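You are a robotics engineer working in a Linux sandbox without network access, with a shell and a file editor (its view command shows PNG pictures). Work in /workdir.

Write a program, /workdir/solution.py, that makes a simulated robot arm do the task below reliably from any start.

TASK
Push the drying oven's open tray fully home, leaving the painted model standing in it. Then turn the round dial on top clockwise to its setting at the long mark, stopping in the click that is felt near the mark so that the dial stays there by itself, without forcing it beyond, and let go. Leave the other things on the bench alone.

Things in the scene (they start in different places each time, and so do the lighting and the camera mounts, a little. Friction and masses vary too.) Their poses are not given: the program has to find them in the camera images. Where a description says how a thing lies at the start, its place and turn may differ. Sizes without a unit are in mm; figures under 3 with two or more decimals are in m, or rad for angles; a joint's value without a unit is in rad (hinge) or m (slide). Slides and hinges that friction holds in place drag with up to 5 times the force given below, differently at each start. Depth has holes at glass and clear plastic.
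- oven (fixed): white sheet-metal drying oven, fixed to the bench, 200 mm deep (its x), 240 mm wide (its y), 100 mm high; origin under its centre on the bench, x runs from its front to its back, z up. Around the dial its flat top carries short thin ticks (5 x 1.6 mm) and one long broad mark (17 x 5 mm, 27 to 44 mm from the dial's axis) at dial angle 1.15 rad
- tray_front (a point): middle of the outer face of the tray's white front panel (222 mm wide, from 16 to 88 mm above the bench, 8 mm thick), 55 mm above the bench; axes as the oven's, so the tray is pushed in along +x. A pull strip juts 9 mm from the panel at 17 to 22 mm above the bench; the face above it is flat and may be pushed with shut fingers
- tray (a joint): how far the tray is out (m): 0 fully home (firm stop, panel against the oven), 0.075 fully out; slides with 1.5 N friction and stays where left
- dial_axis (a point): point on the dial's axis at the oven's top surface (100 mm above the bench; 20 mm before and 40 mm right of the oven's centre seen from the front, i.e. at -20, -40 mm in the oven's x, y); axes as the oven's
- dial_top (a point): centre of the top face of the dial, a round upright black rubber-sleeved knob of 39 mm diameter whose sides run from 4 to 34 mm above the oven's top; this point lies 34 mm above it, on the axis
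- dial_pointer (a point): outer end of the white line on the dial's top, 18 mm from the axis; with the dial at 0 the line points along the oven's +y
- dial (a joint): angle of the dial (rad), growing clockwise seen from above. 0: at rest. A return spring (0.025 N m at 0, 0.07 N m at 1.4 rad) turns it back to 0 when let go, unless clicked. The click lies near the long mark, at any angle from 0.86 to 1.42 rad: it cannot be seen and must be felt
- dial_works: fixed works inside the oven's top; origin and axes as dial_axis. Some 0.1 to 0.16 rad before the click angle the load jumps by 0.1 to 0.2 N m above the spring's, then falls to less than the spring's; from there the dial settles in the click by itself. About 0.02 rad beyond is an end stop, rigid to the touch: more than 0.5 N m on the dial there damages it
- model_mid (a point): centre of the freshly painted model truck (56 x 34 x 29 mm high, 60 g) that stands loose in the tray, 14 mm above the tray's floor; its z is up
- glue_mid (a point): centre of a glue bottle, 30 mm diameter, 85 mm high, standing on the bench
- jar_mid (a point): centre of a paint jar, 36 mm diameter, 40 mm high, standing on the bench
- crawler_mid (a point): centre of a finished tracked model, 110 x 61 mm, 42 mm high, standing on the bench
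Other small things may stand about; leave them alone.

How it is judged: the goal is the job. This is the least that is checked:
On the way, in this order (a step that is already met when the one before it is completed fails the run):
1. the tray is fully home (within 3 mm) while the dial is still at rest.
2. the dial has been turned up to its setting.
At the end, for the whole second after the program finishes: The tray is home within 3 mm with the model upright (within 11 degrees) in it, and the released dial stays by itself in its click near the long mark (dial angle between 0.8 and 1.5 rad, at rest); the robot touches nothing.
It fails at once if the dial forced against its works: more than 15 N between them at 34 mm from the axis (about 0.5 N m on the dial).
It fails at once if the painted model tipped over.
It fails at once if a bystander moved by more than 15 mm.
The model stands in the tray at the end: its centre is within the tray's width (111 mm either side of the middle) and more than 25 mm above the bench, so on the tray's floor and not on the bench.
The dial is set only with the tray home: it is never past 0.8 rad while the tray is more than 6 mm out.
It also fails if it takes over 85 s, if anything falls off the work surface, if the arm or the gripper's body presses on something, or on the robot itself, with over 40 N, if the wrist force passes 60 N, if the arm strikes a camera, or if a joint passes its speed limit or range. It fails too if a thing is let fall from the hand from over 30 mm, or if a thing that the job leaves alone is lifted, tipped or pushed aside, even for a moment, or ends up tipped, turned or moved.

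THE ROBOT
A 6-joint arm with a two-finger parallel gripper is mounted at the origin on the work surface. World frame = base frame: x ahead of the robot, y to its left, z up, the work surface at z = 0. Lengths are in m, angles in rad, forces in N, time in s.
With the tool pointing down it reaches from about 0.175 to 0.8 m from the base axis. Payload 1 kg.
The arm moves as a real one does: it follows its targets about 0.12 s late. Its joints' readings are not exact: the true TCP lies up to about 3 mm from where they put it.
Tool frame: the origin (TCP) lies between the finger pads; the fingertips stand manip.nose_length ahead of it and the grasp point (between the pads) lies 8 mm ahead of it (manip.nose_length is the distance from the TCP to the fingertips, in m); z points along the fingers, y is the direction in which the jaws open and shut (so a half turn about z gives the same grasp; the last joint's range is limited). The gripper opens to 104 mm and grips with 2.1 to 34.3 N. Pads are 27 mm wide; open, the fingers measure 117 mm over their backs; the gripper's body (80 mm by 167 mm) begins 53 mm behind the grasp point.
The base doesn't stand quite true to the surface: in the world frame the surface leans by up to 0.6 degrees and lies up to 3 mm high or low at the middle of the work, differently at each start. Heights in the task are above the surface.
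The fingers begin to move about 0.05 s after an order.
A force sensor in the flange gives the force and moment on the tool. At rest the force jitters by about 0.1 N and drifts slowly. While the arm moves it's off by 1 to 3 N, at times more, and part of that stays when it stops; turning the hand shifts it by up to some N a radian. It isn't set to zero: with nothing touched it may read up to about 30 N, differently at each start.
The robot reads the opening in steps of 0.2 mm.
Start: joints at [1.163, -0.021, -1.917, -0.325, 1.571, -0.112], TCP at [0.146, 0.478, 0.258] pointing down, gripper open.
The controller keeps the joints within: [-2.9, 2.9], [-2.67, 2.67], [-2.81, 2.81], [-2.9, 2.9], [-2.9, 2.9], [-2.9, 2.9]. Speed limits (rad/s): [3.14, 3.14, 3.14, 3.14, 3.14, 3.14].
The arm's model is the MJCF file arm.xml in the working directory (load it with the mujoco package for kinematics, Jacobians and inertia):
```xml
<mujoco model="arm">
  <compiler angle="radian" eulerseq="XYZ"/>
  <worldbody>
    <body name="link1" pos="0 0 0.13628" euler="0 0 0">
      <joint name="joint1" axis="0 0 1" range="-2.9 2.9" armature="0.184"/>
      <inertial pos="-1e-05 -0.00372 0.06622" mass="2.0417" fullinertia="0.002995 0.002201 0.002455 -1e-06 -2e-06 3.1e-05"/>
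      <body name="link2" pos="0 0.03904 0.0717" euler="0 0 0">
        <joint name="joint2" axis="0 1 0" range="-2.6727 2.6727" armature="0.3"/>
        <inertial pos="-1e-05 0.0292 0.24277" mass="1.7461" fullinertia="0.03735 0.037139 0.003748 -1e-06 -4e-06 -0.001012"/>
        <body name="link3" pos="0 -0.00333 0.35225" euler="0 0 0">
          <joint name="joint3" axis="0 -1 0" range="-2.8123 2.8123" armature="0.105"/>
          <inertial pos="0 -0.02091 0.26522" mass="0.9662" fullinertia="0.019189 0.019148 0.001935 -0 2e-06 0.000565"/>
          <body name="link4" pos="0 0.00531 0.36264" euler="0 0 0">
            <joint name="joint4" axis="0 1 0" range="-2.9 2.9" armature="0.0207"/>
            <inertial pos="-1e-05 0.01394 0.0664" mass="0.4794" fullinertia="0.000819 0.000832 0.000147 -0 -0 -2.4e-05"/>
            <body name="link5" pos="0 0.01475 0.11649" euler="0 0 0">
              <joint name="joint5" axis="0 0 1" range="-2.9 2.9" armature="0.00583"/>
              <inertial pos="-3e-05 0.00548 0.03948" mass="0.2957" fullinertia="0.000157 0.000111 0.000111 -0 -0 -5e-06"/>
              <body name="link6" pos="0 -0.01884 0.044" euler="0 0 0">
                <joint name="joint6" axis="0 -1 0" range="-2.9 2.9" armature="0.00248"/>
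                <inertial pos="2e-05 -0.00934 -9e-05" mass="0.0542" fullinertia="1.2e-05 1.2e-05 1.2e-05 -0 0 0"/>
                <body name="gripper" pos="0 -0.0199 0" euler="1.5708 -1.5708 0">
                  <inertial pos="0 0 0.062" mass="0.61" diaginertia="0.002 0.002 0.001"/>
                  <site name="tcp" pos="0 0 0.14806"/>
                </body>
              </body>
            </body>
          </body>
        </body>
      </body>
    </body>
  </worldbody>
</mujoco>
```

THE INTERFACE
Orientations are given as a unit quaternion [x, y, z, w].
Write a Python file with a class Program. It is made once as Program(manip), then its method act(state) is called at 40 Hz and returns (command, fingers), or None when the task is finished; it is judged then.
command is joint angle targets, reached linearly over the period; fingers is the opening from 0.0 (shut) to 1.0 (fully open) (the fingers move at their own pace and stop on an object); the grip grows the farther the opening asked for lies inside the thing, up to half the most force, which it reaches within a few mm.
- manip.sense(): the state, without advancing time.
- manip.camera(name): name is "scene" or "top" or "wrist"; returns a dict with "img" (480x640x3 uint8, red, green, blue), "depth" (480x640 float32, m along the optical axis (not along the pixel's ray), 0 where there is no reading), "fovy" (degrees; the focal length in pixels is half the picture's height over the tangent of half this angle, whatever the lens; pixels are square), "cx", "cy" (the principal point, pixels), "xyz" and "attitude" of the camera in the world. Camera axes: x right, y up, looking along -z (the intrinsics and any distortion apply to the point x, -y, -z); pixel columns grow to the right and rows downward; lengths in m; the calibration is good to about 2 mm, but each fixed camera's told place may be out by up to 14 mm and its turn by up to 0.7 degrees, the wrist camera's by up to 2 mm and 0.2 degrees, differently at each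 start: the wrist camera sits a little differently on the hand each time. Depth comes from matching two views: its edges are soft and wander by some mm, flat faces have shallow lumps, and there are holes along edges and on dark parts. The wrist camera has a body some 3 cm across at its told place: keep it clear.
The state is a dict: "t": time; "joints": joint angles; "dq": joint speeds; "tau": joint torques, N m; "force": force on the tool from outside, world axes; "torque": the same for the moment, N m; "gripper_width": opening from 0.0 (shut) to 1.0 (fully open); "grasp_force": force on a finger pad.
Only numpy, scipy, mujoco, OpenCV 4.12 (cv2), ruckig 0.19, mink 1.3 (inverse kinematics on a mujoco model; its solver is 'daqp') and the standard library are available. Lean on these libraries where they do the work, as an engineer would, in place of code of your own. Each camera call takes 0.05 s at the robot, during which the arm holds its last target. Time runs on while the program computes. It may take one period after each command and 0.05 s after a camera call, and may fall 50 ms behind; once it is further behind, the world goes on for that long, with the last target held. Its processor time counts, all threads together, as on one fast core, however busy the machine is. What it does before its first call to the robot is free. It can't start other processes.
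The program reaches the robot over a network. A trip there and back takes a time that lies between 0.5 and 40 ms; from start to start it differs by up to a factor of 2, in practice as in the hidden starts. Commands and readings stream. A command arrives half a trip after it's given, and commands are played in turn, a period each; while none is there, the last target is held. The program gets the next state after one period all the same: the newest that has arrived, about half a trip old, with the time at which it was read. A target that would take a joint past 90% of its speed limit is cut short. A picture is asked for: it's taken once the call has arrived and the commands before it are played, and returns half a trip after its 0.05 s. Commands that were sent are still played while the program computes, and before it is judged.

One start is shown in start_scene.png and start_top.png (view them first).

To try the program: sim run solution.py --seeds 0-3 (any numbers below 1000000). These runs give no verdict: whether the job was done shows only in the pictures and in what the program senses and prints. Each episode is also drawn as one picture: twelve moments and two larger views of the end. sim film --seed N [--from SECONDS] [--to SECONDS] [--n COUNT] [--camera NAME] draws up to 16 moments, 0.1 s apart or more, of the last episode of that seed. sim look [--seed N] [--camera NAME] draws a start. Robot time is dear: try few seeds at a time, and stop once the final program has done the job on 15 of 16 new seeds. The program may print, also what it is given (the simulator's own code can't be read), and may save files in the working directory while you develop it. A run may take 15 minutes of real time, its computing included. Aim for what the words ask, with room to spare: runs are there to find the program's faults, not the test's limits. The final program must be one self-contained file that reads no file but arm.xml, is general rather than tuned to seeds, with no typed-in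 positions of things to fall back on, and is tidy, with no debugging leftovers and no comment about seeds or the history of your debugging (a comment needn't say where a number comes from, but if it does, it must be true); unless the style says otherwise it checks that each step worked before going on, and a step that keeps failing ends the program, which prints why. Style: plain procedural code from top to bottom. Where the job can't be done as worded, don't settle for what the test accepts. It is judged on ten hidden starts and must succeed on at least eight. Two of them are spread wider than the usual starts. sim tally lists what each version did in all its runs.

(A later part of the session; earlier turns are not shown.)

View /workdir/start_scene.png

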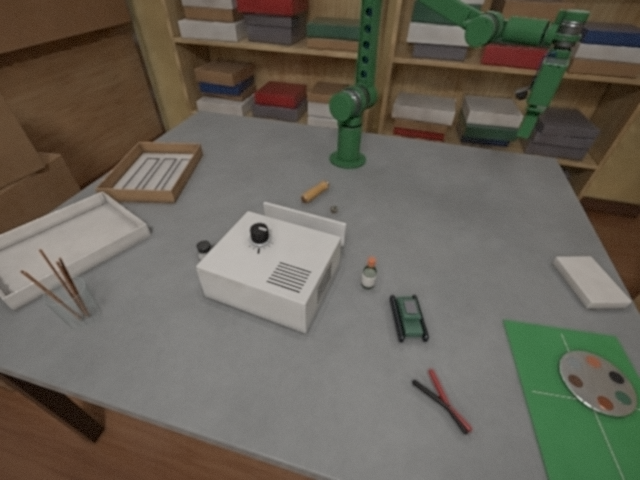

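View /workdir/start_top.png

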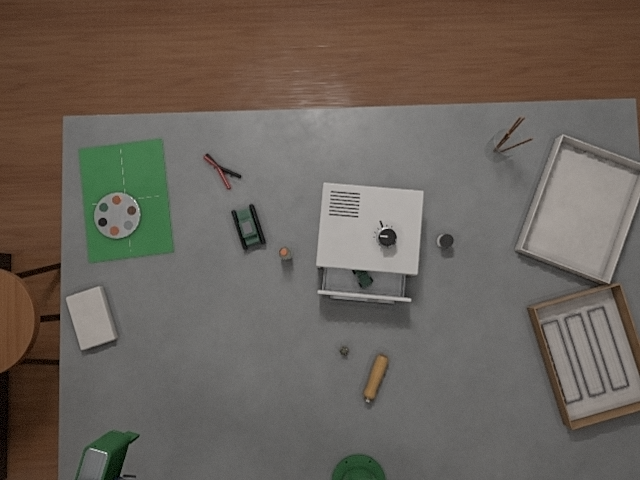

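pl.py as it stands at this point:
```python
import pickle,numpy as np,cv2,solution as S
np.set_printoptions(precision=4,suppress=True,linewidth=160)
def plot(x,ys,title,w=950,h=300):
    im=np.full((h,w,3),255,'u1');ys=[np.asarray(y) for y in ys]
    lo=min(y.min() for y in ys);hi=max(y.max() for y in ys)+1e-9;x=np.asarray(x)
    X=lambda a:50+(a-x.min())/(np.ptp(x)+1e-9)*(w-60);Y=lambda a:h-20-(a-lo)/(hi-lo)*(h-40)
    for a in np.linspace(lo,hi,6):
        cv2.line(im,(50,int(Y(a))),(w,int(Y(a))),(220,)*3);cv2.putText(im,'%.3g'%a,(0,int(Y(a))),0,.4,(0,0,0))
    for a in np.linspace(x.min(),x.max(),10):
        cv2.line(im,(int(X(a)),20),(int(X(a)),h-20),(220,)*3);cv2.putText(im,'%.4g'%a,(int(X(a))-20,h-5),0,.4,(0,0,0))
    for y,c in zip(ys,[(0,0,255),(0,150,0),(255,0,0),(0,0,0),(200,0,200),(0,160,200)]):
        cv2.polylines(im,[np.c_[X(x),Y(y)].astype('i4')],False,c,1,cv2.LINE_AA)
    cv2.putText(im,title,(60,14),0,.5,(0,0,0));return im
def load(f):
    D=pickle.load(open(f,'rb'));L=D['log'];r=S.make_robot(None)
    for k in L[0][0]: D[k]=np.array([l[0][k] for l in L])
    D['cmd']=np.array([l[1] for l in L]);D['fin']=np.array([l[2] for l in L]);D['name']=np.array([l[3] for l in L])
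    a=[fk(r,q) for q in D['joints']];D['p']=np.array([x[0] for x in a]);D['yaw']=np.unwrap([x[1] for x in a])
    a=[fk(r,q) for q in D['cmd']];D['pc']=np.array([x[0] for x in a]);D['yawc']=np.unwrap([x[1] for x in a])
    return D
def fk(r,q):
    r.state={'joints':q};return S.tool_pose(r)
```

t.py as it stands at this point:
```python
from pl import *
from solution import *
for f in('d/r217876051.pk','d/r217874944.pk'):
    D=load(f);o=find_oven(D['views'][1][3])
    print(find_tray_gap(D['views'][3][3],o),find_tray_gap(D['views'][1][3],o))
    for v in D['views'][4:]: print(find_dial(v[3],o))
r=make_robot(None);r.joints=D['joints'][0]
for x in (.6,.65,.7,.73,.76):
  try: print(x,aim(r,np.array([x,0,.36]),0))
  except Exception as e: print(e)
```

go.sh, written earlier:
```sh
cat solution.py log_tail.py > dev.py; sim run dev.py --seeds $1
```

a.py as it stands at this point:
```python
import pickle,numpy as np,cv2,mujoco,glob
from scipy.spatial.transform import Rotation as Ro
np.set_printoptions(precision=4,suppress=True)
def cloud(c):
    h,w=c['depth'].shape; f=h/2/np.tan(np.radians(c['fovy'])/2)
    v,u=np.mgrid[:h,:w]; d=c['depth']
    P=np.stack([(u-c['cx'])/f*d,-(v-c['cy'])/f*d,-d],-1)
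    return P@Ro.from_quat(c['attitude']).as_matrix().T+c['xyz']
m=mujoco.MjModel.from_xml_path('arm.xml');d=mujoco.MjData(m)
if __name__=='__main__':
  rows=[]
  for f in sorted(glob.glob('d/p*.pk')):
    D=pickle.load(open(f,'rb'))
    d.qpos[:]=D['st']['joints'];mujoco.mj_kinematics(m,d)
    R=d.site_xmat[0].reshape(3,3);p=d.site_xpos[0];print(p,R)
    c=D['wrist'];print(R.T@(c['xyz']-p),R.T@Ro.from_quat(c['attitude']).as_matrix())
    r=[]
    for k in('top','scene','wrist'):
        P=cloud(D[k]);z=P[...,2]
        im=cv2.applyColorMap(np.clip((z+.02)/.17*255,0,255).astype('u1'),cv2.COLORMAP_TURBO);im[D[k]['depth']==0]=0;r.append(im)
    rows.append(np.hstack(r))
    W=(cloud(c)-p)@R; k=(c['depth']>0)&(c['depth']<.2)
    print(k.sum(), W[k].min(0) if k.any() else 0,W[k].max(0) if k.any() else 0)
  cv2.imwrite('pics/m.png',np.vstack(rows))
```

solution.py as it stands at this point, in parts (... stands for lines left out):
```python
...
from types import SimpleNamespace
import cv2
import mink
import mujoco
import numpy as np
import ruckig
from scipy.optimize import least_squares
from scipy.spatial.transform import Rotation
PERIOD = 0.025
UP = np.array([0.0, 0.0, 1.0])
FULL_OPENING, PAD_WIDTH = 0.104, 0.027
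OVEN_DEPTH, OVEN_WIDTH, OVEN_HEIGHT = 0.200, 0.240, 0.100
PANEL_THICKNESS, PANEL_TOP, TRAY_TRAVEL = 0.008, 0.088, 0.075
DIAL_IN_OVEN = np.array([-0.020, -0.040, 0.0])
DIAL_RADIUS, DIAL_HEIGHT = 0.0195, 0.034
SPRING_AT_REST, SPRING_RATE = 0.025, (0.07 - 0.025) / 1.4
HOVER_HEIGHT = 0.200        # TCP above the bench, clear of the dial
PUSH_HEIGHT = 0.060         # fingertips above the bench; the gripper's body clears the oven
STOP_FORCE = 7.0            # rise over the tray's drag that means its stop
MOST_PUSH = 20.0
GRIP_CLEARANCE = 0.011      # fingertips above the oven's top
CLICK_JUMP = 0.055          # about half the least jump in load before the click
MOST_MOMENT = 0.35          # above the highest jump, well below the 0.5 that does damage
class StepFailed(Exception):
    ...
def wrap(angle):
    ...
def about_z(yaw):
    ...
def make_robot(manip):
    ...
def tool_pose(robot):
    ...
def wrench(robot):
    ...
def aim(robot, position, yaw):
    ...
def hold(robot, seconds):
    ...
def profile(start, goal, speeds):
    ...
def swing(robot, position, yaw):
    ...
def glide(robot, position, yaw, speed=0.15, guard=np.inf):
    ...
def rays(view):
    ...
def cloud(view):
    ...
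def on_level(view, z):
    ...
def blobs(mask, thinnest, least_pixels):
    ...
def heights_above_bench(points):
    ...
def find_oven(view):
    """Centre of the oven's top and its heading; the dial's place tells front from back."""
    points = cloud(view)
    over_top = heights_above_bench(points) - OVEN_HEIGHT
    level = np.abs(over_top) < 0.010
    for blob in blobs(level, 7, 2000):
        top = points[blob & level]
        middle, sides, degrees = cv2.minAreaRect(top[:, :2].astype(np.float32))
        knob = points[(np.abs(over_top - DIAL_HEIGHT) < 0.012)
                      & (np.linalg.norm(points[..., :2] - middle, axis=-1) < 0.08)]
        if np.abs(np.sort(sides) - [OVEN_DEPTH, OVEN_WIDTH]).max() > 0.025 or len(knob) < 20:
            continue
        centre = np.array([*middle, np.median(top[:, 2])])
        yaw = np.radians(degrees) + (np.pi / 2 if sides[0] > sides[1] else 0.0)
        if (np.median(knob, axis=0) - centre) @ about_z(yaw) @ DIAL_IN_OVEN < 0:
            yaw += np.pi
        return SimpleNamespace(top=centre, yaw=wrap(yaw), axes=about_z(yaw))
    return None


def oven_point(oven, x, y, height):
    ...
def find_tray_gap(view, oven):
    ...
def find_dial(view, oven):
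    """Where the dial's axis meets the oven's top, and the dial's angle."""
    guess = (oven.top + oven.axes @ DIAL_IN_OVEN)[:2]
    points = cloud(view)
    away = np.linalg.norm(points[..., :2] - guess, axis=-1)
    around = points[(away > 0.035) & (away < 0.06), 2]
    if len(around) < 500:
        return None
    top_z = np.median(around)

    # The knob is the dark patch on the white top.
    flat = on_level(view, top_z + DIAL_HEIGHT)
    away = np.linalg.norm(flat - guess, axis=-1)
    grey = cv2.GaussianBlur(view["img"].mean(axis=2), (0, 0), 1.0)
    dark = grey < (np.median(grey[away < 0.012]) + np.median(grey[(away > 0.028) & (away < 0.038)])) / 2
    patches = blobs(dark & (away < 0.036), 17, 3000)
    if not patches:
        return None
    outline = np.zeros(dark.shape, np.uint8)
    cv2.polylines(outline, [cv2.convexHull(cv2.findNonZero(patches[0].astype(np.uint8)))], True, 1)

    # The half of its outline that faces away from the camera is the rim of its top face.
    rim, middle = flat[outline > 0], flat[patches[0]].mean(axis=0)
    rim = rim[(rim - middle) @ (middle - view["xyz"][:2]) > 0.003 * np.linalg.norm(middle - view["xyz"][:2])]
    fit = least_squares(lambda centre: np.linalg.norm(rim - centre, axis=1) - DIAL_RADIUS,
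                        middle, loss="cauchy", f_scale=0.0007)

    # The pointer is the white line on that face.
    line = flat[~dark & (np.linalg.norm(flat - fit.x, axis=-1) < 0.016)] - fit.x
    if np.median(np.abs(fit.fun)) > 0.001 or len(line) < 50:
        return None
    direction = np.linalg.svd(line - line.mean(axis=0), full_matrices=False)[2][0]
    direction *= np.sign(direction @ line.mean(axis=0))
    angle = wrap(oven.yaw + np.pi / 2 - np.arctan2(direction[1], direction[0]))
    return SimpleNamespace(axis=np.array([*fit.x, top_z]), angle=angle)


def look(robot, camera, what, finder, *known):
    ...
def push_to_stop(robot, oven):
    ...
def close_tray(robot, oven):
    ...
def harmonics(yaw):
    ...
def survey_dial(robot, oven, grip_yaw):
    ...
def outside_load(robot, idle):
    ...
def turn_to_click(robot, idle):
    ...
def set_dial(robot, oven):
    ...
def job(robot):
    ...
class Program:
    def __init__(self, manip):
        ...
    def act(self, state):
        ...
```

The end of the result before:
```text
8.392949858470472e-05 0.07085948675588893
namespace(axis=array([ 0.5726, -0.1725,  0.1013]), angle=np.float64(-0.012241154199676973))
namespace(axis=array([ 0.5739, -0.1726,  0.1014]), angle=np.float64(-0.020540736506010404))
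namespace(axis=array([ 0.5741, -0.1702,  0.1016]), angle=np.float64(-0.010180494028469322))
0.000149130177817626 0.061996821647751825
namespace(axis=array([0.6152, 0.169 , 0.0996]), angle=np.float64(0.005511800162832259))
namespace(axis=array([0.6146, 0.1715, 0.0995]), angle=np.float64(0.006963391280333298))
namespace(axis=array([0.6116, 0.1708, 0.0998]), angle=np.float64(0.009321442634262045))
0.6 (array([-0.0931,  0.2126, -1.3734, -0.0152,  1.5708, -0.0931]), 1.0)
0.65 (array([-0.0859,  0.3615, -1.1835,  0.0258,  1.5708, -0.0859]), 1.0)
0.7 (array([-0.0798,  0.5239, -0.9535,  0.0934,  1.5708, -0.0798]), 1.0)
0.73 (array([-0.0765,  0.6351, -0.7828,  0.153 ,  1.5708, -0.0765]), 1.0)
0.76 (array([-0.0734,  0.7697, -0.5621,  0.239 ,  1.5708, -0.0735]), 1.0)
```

```bash
cd /workdir; sh go.sh 2-4 | tee out.txt; cat > tr.py <<'E'
from pl import *
import re,sys
T=open(sys.argv[1] if len(sys.argv)>1 else 'out.txt').read();cols=[]
for f,idle in zip(re.findall(r'log (\S+)',T),re.findall(r'idle (.*)',T)):
    D=load(f);idle=np.array(eval(idle));W=np.c_[D['force'],D['torque']]-np.array([S.harmonics(y) for y in D['yaw']])@idle
    k=np.where(['turn_to' in n for n in D['name']])[0];a=D['yawc'][k[0]-1]-D['yaw'];ac=D['yawc'][k[0]-1]-D['yawc']
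    j=np.arange(k[0]-70,k[-1]+30);e=np.arange(k[-1]-130,k[-1]+25);t=D['t']
    cols.append(np.vstack([plot(t[j],[W[j,5]],'Mz',630),plot(t[j],W[j,:3].T,'F',630),plot(a[e],[W[e,5]],'Mz/angle',630),plot(t[e],[W[e,5],a[e]-a[e[0]],ac[e]-a[e[0]]],'Mz,a,ac',630),plot(t[j],[D['grasp_force'][j],D['gripper_width'][j]*104-30],'grip',630,200)]))
cv2.imwrite('pics/m.png',np.hstack(cols))
E
python tr.py
```

View /workdir/pics/m.png

```text
seed 2: ran (42.06 s, 0.05 s of it while the program computed)
  peaks (forces smoothed over 0.04 s; joint_speed as a share of its limit): {'wrist_N': 18.24, 'joint_speed': 0.48}
  printed:
    push 0.0063416838790212315 5.586110228893482 13.12067477995317
    Tray: stop felt, seen 0.1 mm out
    dial [ 0.6162418  -0.1019808   0.09662791] [ 0.61742274 -0.10170748  0.09681932] [ 0.61321816 -0.10046013  0.17523114] -0.012178258893013272 0.0072335487936467935
    idle [[-2.7788467765381353, -5.239388541953797, -23.411447061285553, 0.0329049130476963, -0.02866838714357225, -0.006474902173301243], [-0.572651169914191, -1.8294648558980169, 0.010960338484973534, 0.38412562361742925, -0.054222880750296604, -0.032108687727341996], [2.3480585302276302, -0.7490815462146374, 0.19720764793313791, 0.053980734646424236, 0.3849726754449096, -0.0824301230402774]]
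    grip 0.03863659147869674 17.15724527835846 [ 2.91534105 -0.93609372 -0.88103821 -0.07864646 -0.4450385  -0.00996211]
    turn 1.1274307791533644 0.3592971945082521 0.3885714957880736 True
    angle -0.0015594330067747464
    log d/r218131106.pk
seed 3: ran (39.41 s, 0.05 s of it while the program computed)
  peaks (forces smoothed over 0.04 s; joint_speed as a share of its limit): {'wrist_N': 17.31, 'joint_speed': 0.49}
  printed:
    push 0.0028416838790212284 3.011681170064892 12.622048444475942
    Tray: stop felt, seen 0.1 mm out
    dial [ 0.60319379 -0.1085626   0.09821169] [ 0.59995622 -0.10641974  0.09831877] [ 0.60244261 -0.10444332  0.17832208] -0.003858059392852553 -0.019261972417270457
    idle [[6.64348405988363, -1.5440268976828881, 0.7010070980775589, -0.023477236270570558, -0.08370513260931436, -0.005652429907025349], [1.4852007799866493, -1.0371256669567965, -0.03607919235834807, -0.01021260932408511, -0.037745222678861434, -0.0027898316195583434], [0.8702770378482841, 1.9122523300783034, -0.03256970827807546, 0.03688854587445453, -0.01052245939709144, -0.05146012725668657]]
    grip 0.03844812030075188 17.11978104285663 [ 1.43102645e+01 -2.75866856e+00 -7.06694495e+00 -4.40869066e-01
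     -2.37360706e+00 -1.36845783e-02]
    turn 0.9746296455562904 0.35762298363595807 0.3888147377392069 True
    angle 0.4047507784103219
    log d/r218123625.pk
seed 4: ran (38.21 s, 0.05 s of it while the program computed)
  peaks (forces smoothed over 0.04 s; joint_speed as a share of its limit): {'wrist_N': 18.16, 'joint_speed': 0.48}
  printed:
    push 0.00446668387902123 6.188352979079474 14.054296524324341
    Tray: stop felt, seen 0.2 mm out
    dial [ 0.61711566 -0.03348528  0.10089866] [ 0.6181926  -0.02842193  0.1010441 ] [ 0.61522504 -0.03020869  0.17951403] -0.0012018098363171248 -0.031169369321331963
    idle [[-15.799828481916528, 1.2665303735970574, -5.329887401611121, 0.02531291322404369, 0.4903708022432462, -0.06089121661039843], [-3.4977880933706307, 2.768354312813502, 0.1424916508749924, 0.1329879784634794, 0.04526247951295636, -0.1167940003722915], [-3.009999974084557, -3.6674349670686746, -0.02285892368344624, -0.04921613277497109, 0.12588657640662076, -0.1370575614341119]]
    grip 0.03863659147869674 17.15046453876198 [-2.05655121  0.45441396  2.46129953  0.07038058  0.49669801  0.00280686]
    turn 0.9432355814972695 0.36059895793037394 0.3901971911182839 True
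    angle -0.0019367471141302772
    log d/r218125365.pk
seed 2 drawn, picture: /workdir/pics/film_7_2.png
seed 3 drawn, picture: /workdir/pics/film_7_3.png
seed 4 drawn, picture: /workdir/pics/film_7_4.png
3 run
```

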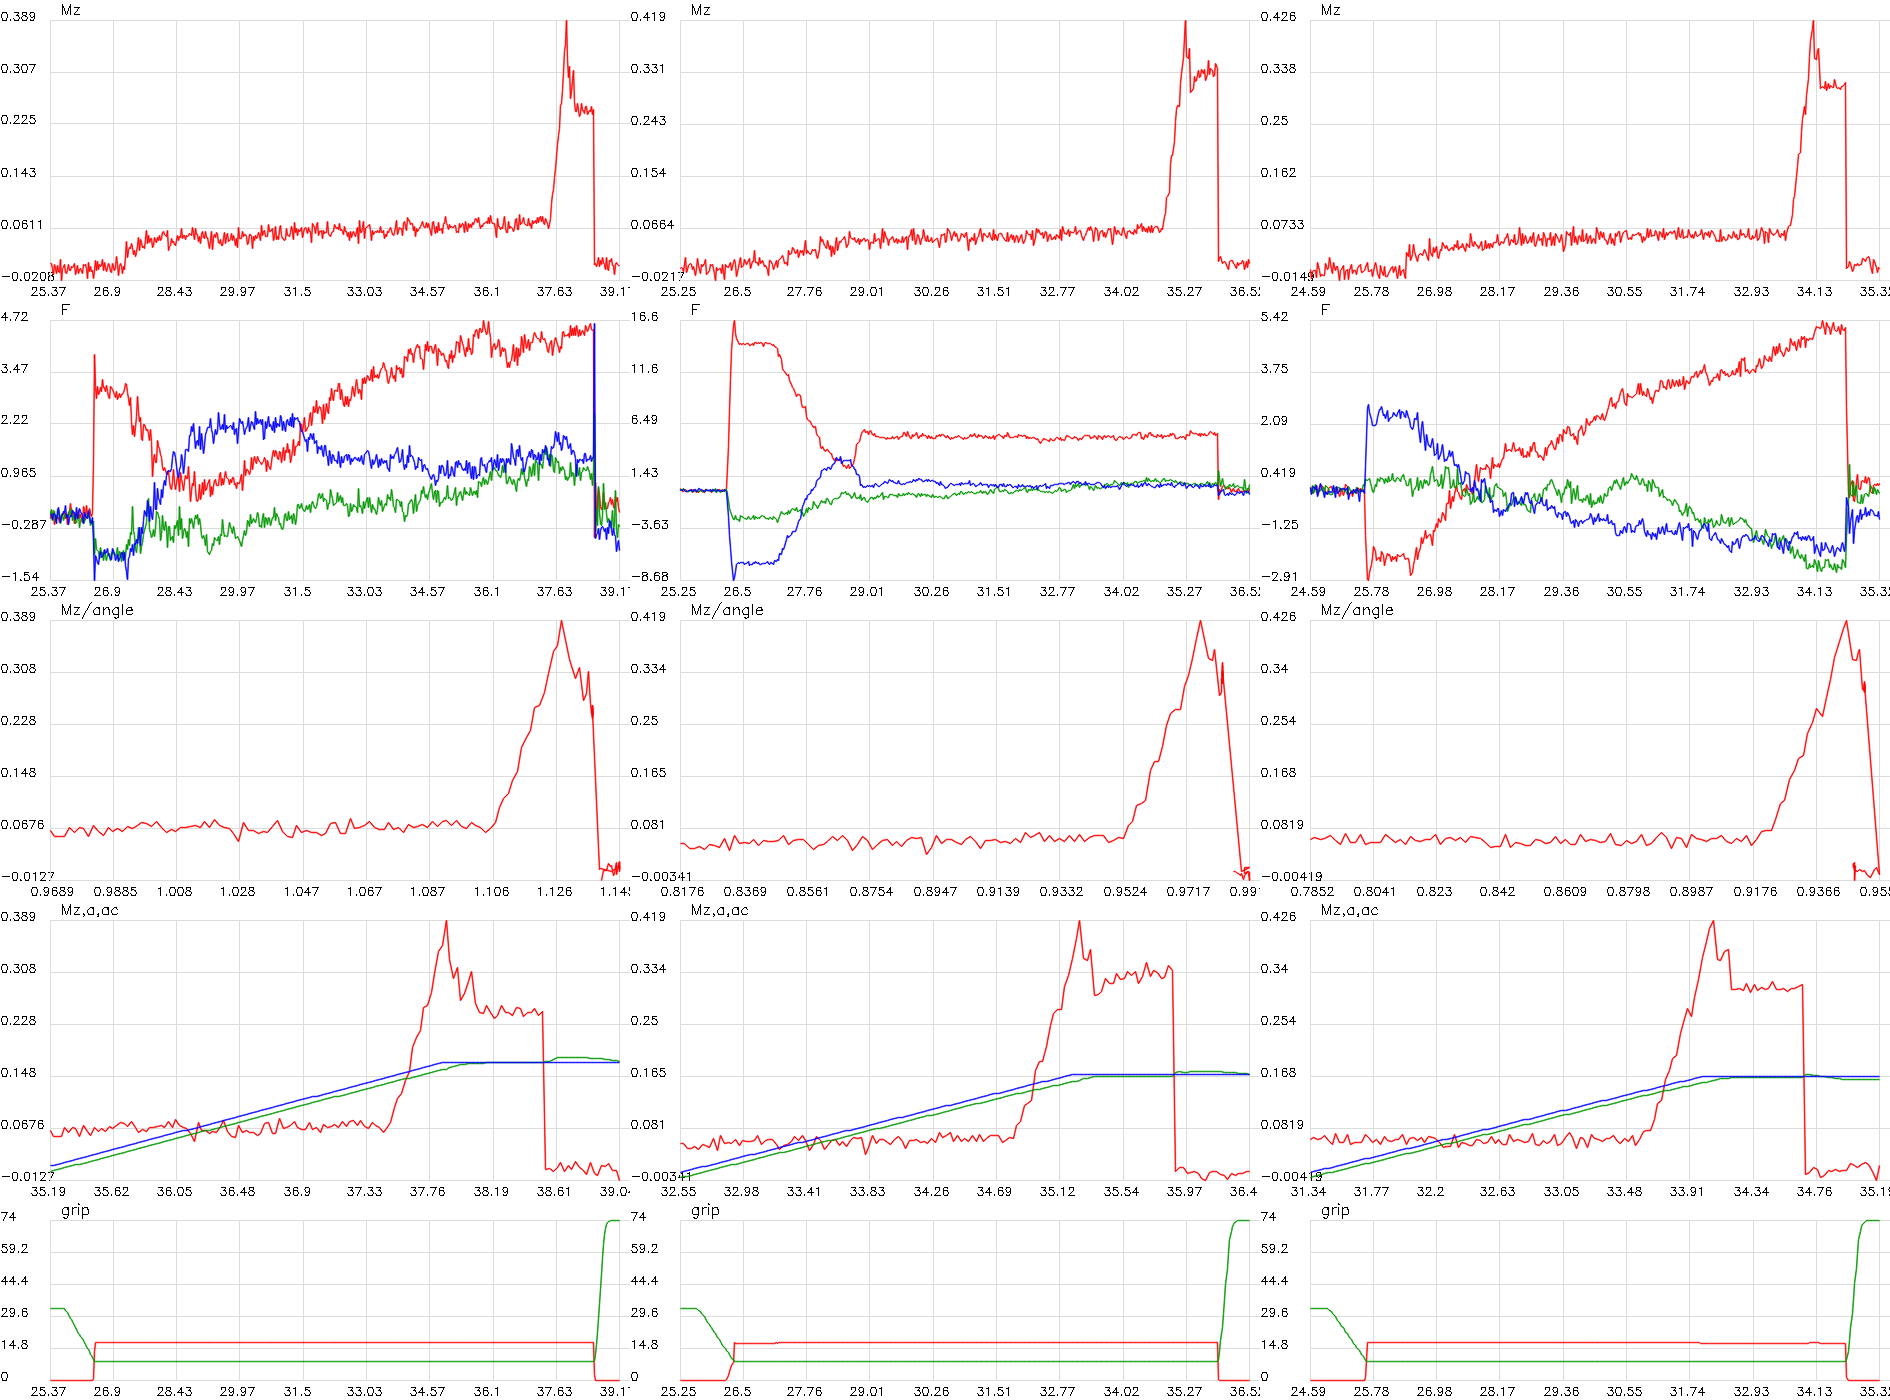

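```bash
cd /workdir; cat > t.py <<'E'
from pl import *
import re
T=open('out.txt').read()
for f,idle in zip(re.findall(r'log (\S+)',T),re.findall(r'idle (.*)',T)):
    D=load(f);idle=np.array(eval(idle));W=np.c_[D['force'],D['torque']]-np.array([S.harmonics(y) for y in D['yaw']])@idle
    k=np.where(['turn_to' in n for n in D['name']])[0];a=D['yawc'][k[0]-1]-D['yaw'];ac=D['yawc'][k[0]-1]-D['yawc']
    e=np.arange(k[-1]-42,k[-1]-10)
    print(np.c_[D['t'][e],ac[e],a[e],W[e,5],D['tau'][e,5],D['gripper_width'][e]*104,D['grasp_force'][e],W[e,:3]])
E
python t.py | head -70; sim film --seed 3 --from 33 --to 39.4 --n 12 --camera wrist
```

```text
[[37.3917  1.1098  1.1008  0.0718  0.1535 38.6366 17.1897  4.1268  1.6518  1.616 ]
 [37.4167  1.1113  1.1023  0.068   0.0874 38.6366 17.1898  3.973   1.5221  1.3588]
 [37.4417  1.1128  1.1038  0.0602  0.1329 38.6366 17.1899  3.9423  1.3493  1.3964]
 [37.4667  1.1143  1.1053  0.0668  0.1721 38.6366 17.19    4.0975  1.4736  1.2119]
 [37.4917  1.1158  1.1068  0.0758  0.072  38.6366 17.1906  4.1672  1.2052  1.466 ]
 [37.5167  1.1173  1.1081  0.0993  0.1809 38.6366 17.192   4.2218  1.4876  1.6831]
 [37.5417  1.1188  1.1095  0.1137  0.2155 38.6366 17.1934  3.8752  1.3994  1.6205]
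 [37.5667  1.1203  1.1108  0.1211  0.167  38.6366 17.1945  4.0433  1.1047  1.6418]
 [37.5917  1.1218  1.1122  0.1404  0.2621 38.6366 17.1957  4.1961  1.059   1.7627]
 [37.6167  1.1233  1.1136  0.1544  0.1604 38.6366 17.1968  4.2926  1.4062  2.0296]
 [37.6417  1.1248  1.1149  0.1921  0.2938 38.6366 17.1979  4.1192  1.2788  1.7849]
 [37.6667  1.1263  1.1164  0.2065  0.2668 38.6366 17.1986  4.0676  1.3039  2.0021]
 [37.6917  1.1278  1.1177  0.2173  0.2739 38.6366 17.1999  3.9325  1.0288  1.7335]
 [37.7167  1.1293  1.119   0.254   0.3324 38.6366 17.2013  4.0907  1.1637  1.7649]
 [37.7417  1.1308  1.1206  0.2564  0.3099 38.6366 17.2015  4.0227  1.0905  1.585 ]
 [37.7667  1.1323  1.122   0.2771  0.2709 38.6366 17.2025  4.411   1.1957  1.6846]
 [37.7917  1.1338  1.1234  0.3055  0.4394 38.6366 17.204   4.4435  1.1354  1.9286]
 [37.8167  1.1353  1.1247  0.3396  0.4053 38.6366 17.2056  4.3132  1.1064  1.9219]
 [37.8417  1.1368  1.1261  0.3497  0.4079 38.6366 17.2071  4.3557  0.8794  1.8401]
 [37.8667  1.1368  1.1274  0.3886  0.4918 38.6366 17.2086  4.3562  0.9634  1.9218]
 [37.8917  1.1368  1.1297  0.3271  0.3798 38.6366 17.2068  4.3371  0.8445  1.7419]
 [37.9167  1.1368  1.1315  0.2983  0.3648 38.6366 17.2059  4.3907  0.9242  1.626 ]
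 [37.9417  1.1368  1.1329  0.3159  0.337  38.6366 17.2049  4.2894  0.9228  1.6748]
 [37.9667  1.1368  1.1343  0.265   0.2824 38.6366 17.2035  4.5909  1.2871  1.7398]
 [37.9917  1.1368  1.135   0.2754  0.323  38.6366 17.2033  4.3525  0.9555  1.4853]
 [38.0167  1.1368  1.1354  0.2935  0.418  38.6366 17.2031  4.5127  1.0455  1.5878]
 [38.0417  1.1368  1.1357  0.3085  0.325  38.6366 17.2032  4.3393  1.0355  1.5703]
 [38.0667  1.1368  1.1362  0.2604  0.3121 38.6366 17.202   4.5365  0.7428  1.5161]
 [38.0917  1.1368  1.1367  0.2451  0.3421 38.6366 17.2013  4.3413  1.0553  1.3894]
 [38.1167  1.1368  1.1367  0.2444  0.2059 38.6366 17.2014  4.5927  1.2344  0.9428]
 [38.1417  1.1368  1.1368  0.2563  0.3006 38.6366 17.2013  4.4512  1.0977  1.3506]
 [38.1667  1.1368  1.1368  0.2466  0.2662 38.6366 17.2014  4.3107  0.9669  1.2775]]
[[34.75    0.9583  0.9496  0.0602  0.0734 38.4481 17.1334  5.3066  0.831   0.6645]
 [34.775   0.9598  0.9511  0.0656  0.1638 38.4481 17.1334  5.4385  0.8809  0.4022]
 [34.8     0.9613  0.9525  0.0635  0.1677 38.4481 17.1337  5.0545  1.0842  0.5237]
 [34.825   0.9628  0.9539  0.0855  0.0926 38.4481 17.1335  5.4082  1.1943  0.5826]
 [34.85    0.9643  0.9552  0.0909  0.1569 38.4481 17.1338  5.2645  0.9249  0.6038]
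 [34.875   0.9658  0.9565  0.1176  0.1948 38.4481 17.1337  5.2309  1.0021  0.5542]
 [34.9     0.9673  0.9578  0.1202  0.1883 38.4481 17.1337  5.3948  0.9566  0.7323]
 [34.925   0.9688  0.9592  0.1258  0.2204 38.4481 17.1341  5.3211  0.9916  0.5923]
 [34.95    0.9703  0.9606  0.1744  0.1653 38.4481 17.1344  5.5742  1.1073  0.5044]
 [34.975   0.9718  0.9618  0.1892  0.3007 38.4481 17.1344  5.3879  0.9709  0.7645]
 [35.      0.9733  0.9632  0.1892  0.1622 38.4481 17.1347  5.5998  0.9604  0.5208]
 [35.025   0.9748  0.9645  0.2125  0.2414 38.4481 17.1342  5.5065  0.808   0.3594]
 [35.05    0.9763  0.9657  0.2468  0.2801 38.4481 17.1346  5.058   1.0358  0.5072]
 [35.075   0.9778  0.9669  0.2672  0.3007 38.4481 17.1349  5.1083  0.8718  0.4613]
 [35.1     0.9793  0.9683  0.2731  0.3397 38.4481 17.136   5.0736  0.7359  0.619 ]
 [35.125   0.9808  0.9698  0.273   0.266  38.4481 17.135   5.1735  0.6856  0.7884]
 [35.15    0.9823  0.971   0.3108  0.4627 38.4481 17.1349  5.2819  0.885   0.7311]
 [35.175   0.9838  0.9722  0.3284  0.4331 38.4481 17.135   5.158   0.8398  0.5544]
 [35.2     0.9853  0.9734  0.3557  0.4818 38.4481 17.1354  5.2919  0.7028  0.5144]
 [35.225   0.9853  0.9746  0.3888  0.4265 38.4481 17.1355  5.2132  0.598   0.7955]
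 [35.25    0.9853  0.976   0.4187  0.5001 38.4481 17.1359  4.9564  0.7239  0.4976]
 [35.275   0.9853  0.9783  0.3561  0.3184 38.4481 17.1365  5.497   0.7343  0.1946]
 [35.3     0.9853  0.9796  0.3527  0.3837 38.4481 17.1354  5.4141  0.6638  0.5289]
 [35.325   0.9853  0.9803  0.3702  0.4169 38.4481 17.1352  5.3941  0.4717  0.5157]
 [35.35    0.9853  0.9816  0.2959  0.3661 38.4481 17.1348  5.8203  0.631   0.5652]
 [35.375   0.9853  0.982   0.2976  0.3556 38.4481 17.1346  5.683   0.5559  0.4454]
 [35.4     0.9853  0.9823  0.3026  0.4121 38.4481 17.1347  5.558   0.6562  0.3618]
 [35.425   0.9853  0.9824  0.3233  0.495  38.4481 17.1347  5.6036  0.7257  0.4361]
 [35.45    0.9853  0.9825  0.315   0.4405 38.4481 17.1345  5.5877  0.7252  0.5752]
 [35.475   0.9853  0.9826  0.3161  0.3524 38.4481 17.1346  5.5619  0.6071  0.4847]
 [35.5     0.9853  0.9826  0.3323  0.4358 38.4481 17.1348  5.3755  0.5048  0.3887]
 [35.525   0.9853  0.9826  0.3213  0.3943 38.4481 17.1345  5.5537  0.6484  0.2368]]
[[33.5417  0.9253  0.9171  0.0522  0.1369 38.6366 17.1148  4.4447 -1.5871 -1.5692]
 [33.5667  0.9268  0.9186  0.0635  0.0784 38.6366 17.1147  4.5518 -1.6119 -1.7831]
 [33.5917  0.9283  0.9201  0.0761  0.1032 38.6366 17.1146  4.3939 -1.7399 -1.972 ]
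 [33.6167  0.9298  0.9216  0.0776  0.0772 38.6366 17.1146  4.439  -1.6725 -1.6823]
 [33.6417  0.9313  0.923   0.0783  0.2376 38.6366 17.1146  4.8262 -2.0674 -1.734 ]
 [33.6667  0.9328  0.9244  0.0966  0.128  38.6366 17.1139  4.6252 -1.8414 -1.5126]
picture: /workdir/pics/part_0_3.png
```

View /workdir/pics/part_0_3.png

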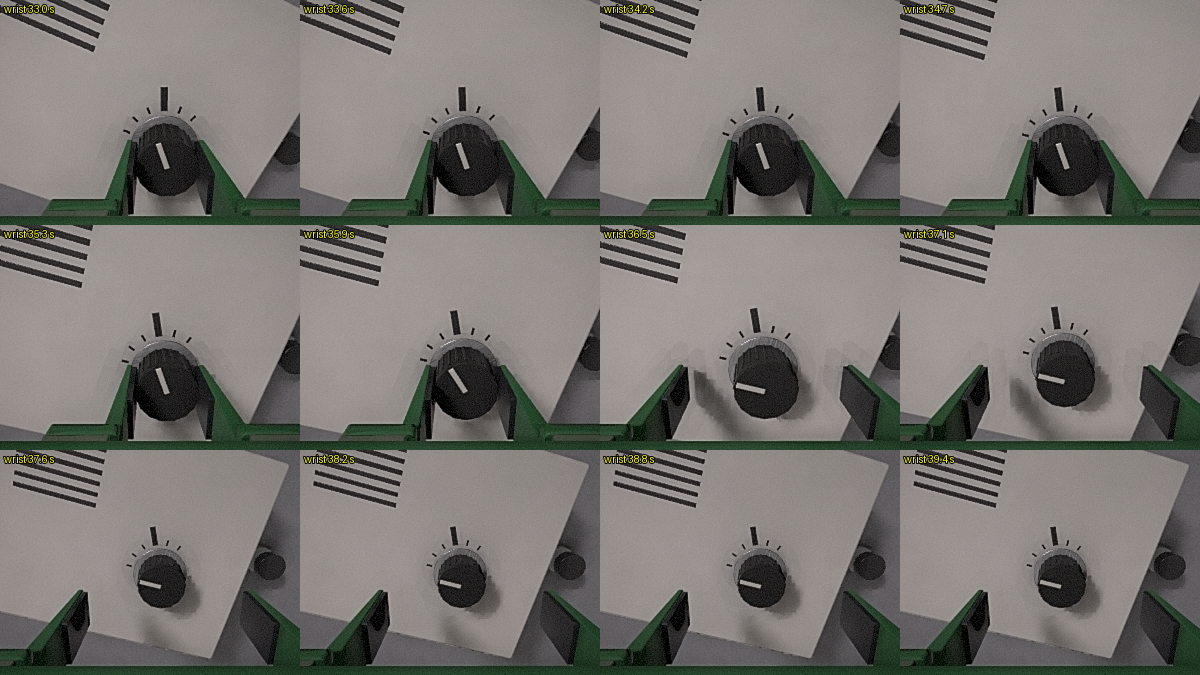

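```bash
cd /workdir; cp out.txt out1.txt; cat > exp.py <<'E'

def turn_to_click(robot, idle):
    start = robot.yaw
    loads, jumped, n = [], False, 0
    robot.manip.camera("wrist")
    while start - robot.yaw < 1.55:
        speed = 0.02 if jumped else np.interp(start - robot.yaw, [0.5, 0.62], [0.35, 0.06])
        yield aim(robot, robot.position, robot.yaw - speed * PERIOD)
        turned = wrap(start - tool_pose(robot)[1])
        loads.append(outside_load(robot, idle)[5])
        load = np.mean(loads[-3:])
        excess = load - SPRING_AT_REST - SPRING_RATE * turned
        jumped |= turned > 0.6 and excess > 0.04
        if jumped:
            if n % 16 == 0: robot.manip.camera("wrist")
            n += 1
        if load > 0.45 or n > 300 or (n>40 and min(loads[-n:]) < 0.02 and load > 0.12):
            break
    print("turn", turned, load, max(loads), jumped)
    yield from hold(robot, 0.6)
E
cat solution.py exp.py log_tail.py > dev.py; sim run dev.py --seeds 2-3 | tee out.txt
cat > t.py <<'E'
from pl import *
import re
T=open('out.txt').read();cols=[]
for f,idle in zip(re.findall(r'log (\S+)',T),re.findall(r'idle (.*)',T)):
    D=load(f);idle=np.array(eval(idle));W=np.c_[D['force'],D['torque']]-np.array([S.harmonics(y) for y in D['yaw']])@idle
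    k=np.where(['turn_to' in n for n in D['name']])[0];a=D['yawc'][k[0]-1]-D['yaw']
    V=D['views'][5:-1];A=[];B=[]
    for v in V:
        g=v[3]['img'].mean(2);w=np.clip(g[280:400,300:400]-90,0,None)
        mk=S.blobs(w>0,3,100); mk=min(mk,key=lambda m:np.linalg.norm(np.argwhere(m).mean(0)-[55,45]));w=w*cv2.dilate(mk.astype('u1'),np.ones((3,3)))
        m=cv2.moments(w.astype('f4'));B.append(.5*np.arctan2(2*m['mu11'],m['mu20']-m['mu02']));A.append(np.interp(v[1],D['t'],a))
    e=k[D['t'][k]>V[1][1]-1]
    print(np.c_[A,np.array(B)-B[0]])
    cols.append(np.vstack([plot(a[e],[W[e,5]],'Mz/angle',950,500),plot(D['t'][e],[W[e,5]],'Mz/t'),plot(A[1:],[np.array(B[1:])-B[0]],'slip')]))
cv2.imwrite('pics/m.png',np.hstack(cols))
D=load('d/r218123625.pk');cv2.imwrite('pics/n.png',np.hstack([D['views'][-1][3]['img'][...,::-1],V[1][3]['img'][...,::-1]]))
E
python t.py
```

View /workdir/pics/m.png

View /workdir/pics/n.png

```text
seed 2: ran (50.62 s, 0.09 s of it while the program computed)
  peaks (forces smoothed over 0.04 s; joint_speed as a share of its limit): {'wrist_N': 18.24, 'joint_speed': 0.48}
  printed:
    push 0.0063416838790212315 5.586110228893482 13.12067477995317
    Tray: stop felt, seen 0.1 mm out
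    dial [ 0.6162418  -0.1019808   0.09662791] [ 0.61742274 -0.10170748  0.09681932] [ 0.61321816 -0.10046013  0.17523114] -0.012178258893013272 0.0072335487936467935
    idle [[-2.7788467765381353, -5.239388541953797, -23.411447061285553, 0.0329049130476963, -0.02866838714357225, -0.006474902173301243], [-0.572651169914191, -1.8294648558980169, 0.010960338484973534, 0.38412562361742925, -0.054222880750296604, -0.032108687727341996], [2.3480585302276302, -0.7490815462146374, 0.19720764793313791, 0.053980734646424236, 0.3849726754449096, -0.0824301230402774]]
    grip 0.03863659147869674 17.15724527835846 [ 2.91534105 -0.93609372 -0.88103821 -0.07864646 -0.4450385  -0.00996211]
    turn 1.2667012967831166 0.07464189895163621 0.37709555255328653 True
    angle 1.2637098511106153
    log d/r218292655.pk
seed 3: ran (47.97 s, 0.15 s of it while the program computed)
  peaks (forces smoothed over 0.04 s; joint_speed as a share of its limit): {'wrist_N': 17.31, 'joint_speed': 0.49}
  printed:
    push 0.0028416838790212284 3.011681170064892 12.622048444475942
    Tray: stop felt, seen 0.1 mm out
    dial [ 0.60319379 -0.1085626   0.09821169] [ 0.59995622 -0.10641974  0.09831877] [ 0.60244261 -0.10444332  0.17832208] -0.003858059392852553 -0.019261972417270457
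    idle [[6.64348405988363, -1.5440268976828881, 0.7010070980775589, -0.023477236270570558, -0.08370513260931436, -0.005652429907025349], [1.4852007799866493, -1.0371256669567965, -0.03607919235834807, -0.01021260932408511, -0.037745222678861434, -0.0027898316195583434], [0.8702770378482841, 1.9122523300783034, -0.03256970827807546, 0.03688854587445453, -0.01052245939709144, -0.05146012725668657]]
    grip 0.03844812030075188 17.11978104285663 [ 1.43102645e+01 -2.75866856e+00 -7.06694495e+00 -4.40869066e-01
     -2.37360706e+00 -1.36845783e-02]
    turn 1.1134196678232904 0.07992623428692347 0.4134093666170818 True
    angle 0.9281276463599859
    log d/r218289421.pk
seed 2 drawn, picture: /workdir/pics/film_9_2.png
seed 3 drawn, picture: /workdir/pics/film_9_3.png
2 run
[[-0.      0.    ]
 [ 1.1108 -0.0049]
 [ 1.1239 -0.0104]
 [ 1.1326 -0.011 ]
 [ 1.1405 -0.0097]
 [ 1.1485 -0.008 ]
 [ 1.1566 -0.0059]
 [ 1.1646 -0.0055]
 [ 1.1726 -0.0026]
 [ 1.1806 -0.0031]
 [ 1.1885 -0.0014]
 [ 1.1963 -0.0031]
 [ 1.2042 -0.0059]
 [ 1.2125 -0.0066]
 [ 1.2207 -0.0059]
 [ 1.2287 -0.0066]
 [ 1.2369 -0.0067]
 [ 1.2448 -0.0053]
 [ 1.253  -0.0049]
 [ 1.261  -0.0036]]
[[-0.0002  0.    ]
 [ 0.0057  1.4524]
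 [ 0.9579  1.4537]
 [ 0.9687  1.4505]
 [ 0.976   1.4488]
 [ 0.9852  1.4499]
 [ 0.9936  1.4506]
 [ 1.0019  1.4507]
 [ 1.0102  1.4518]
 [ 1.0184  1.4521]
 [ 1.0265  1.4527]
 [ 1.0345  1.4541]
 [ 1.043   1.4552]
 [ 1.0509  1.4547]
 [ 1.0593  1.455 ]
 [ 1.0674  1.4556]
 [ 1.0754  1.4547]
 [ 1.0835  1.4554]
 [ 1.0916  1.4545]
 [ 1.0997  1.455 ]
 [ 1.1076  1.4545]]
```

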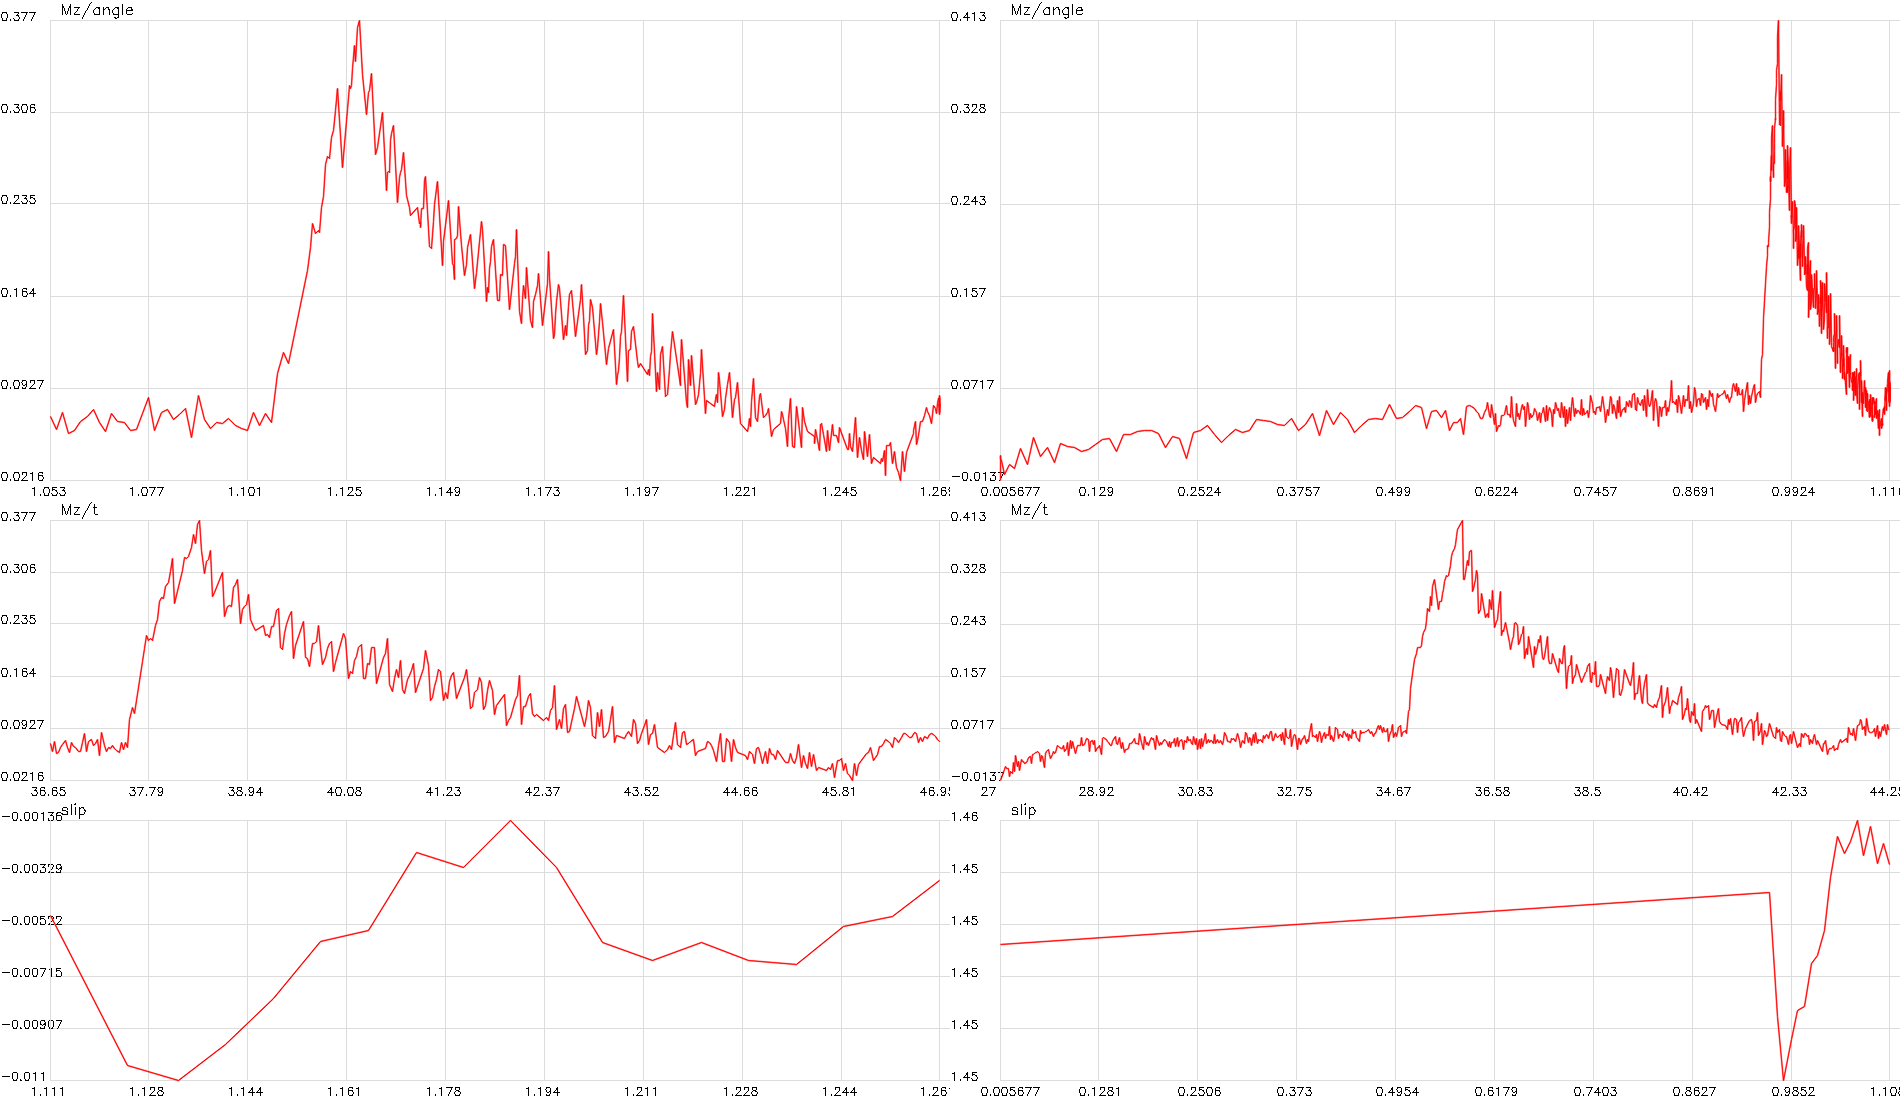

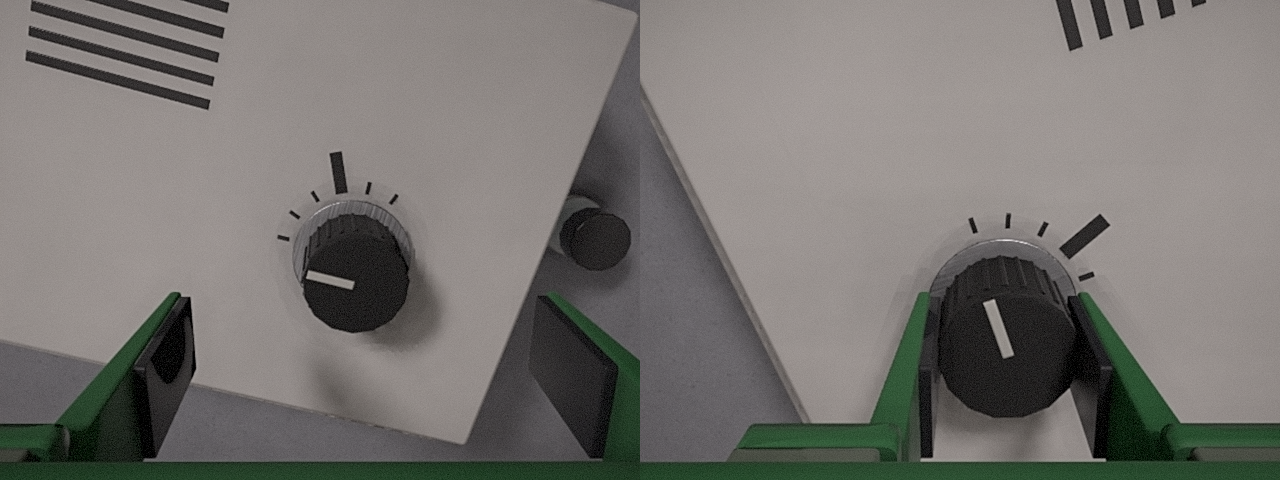

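View /workdir/pics/n.png

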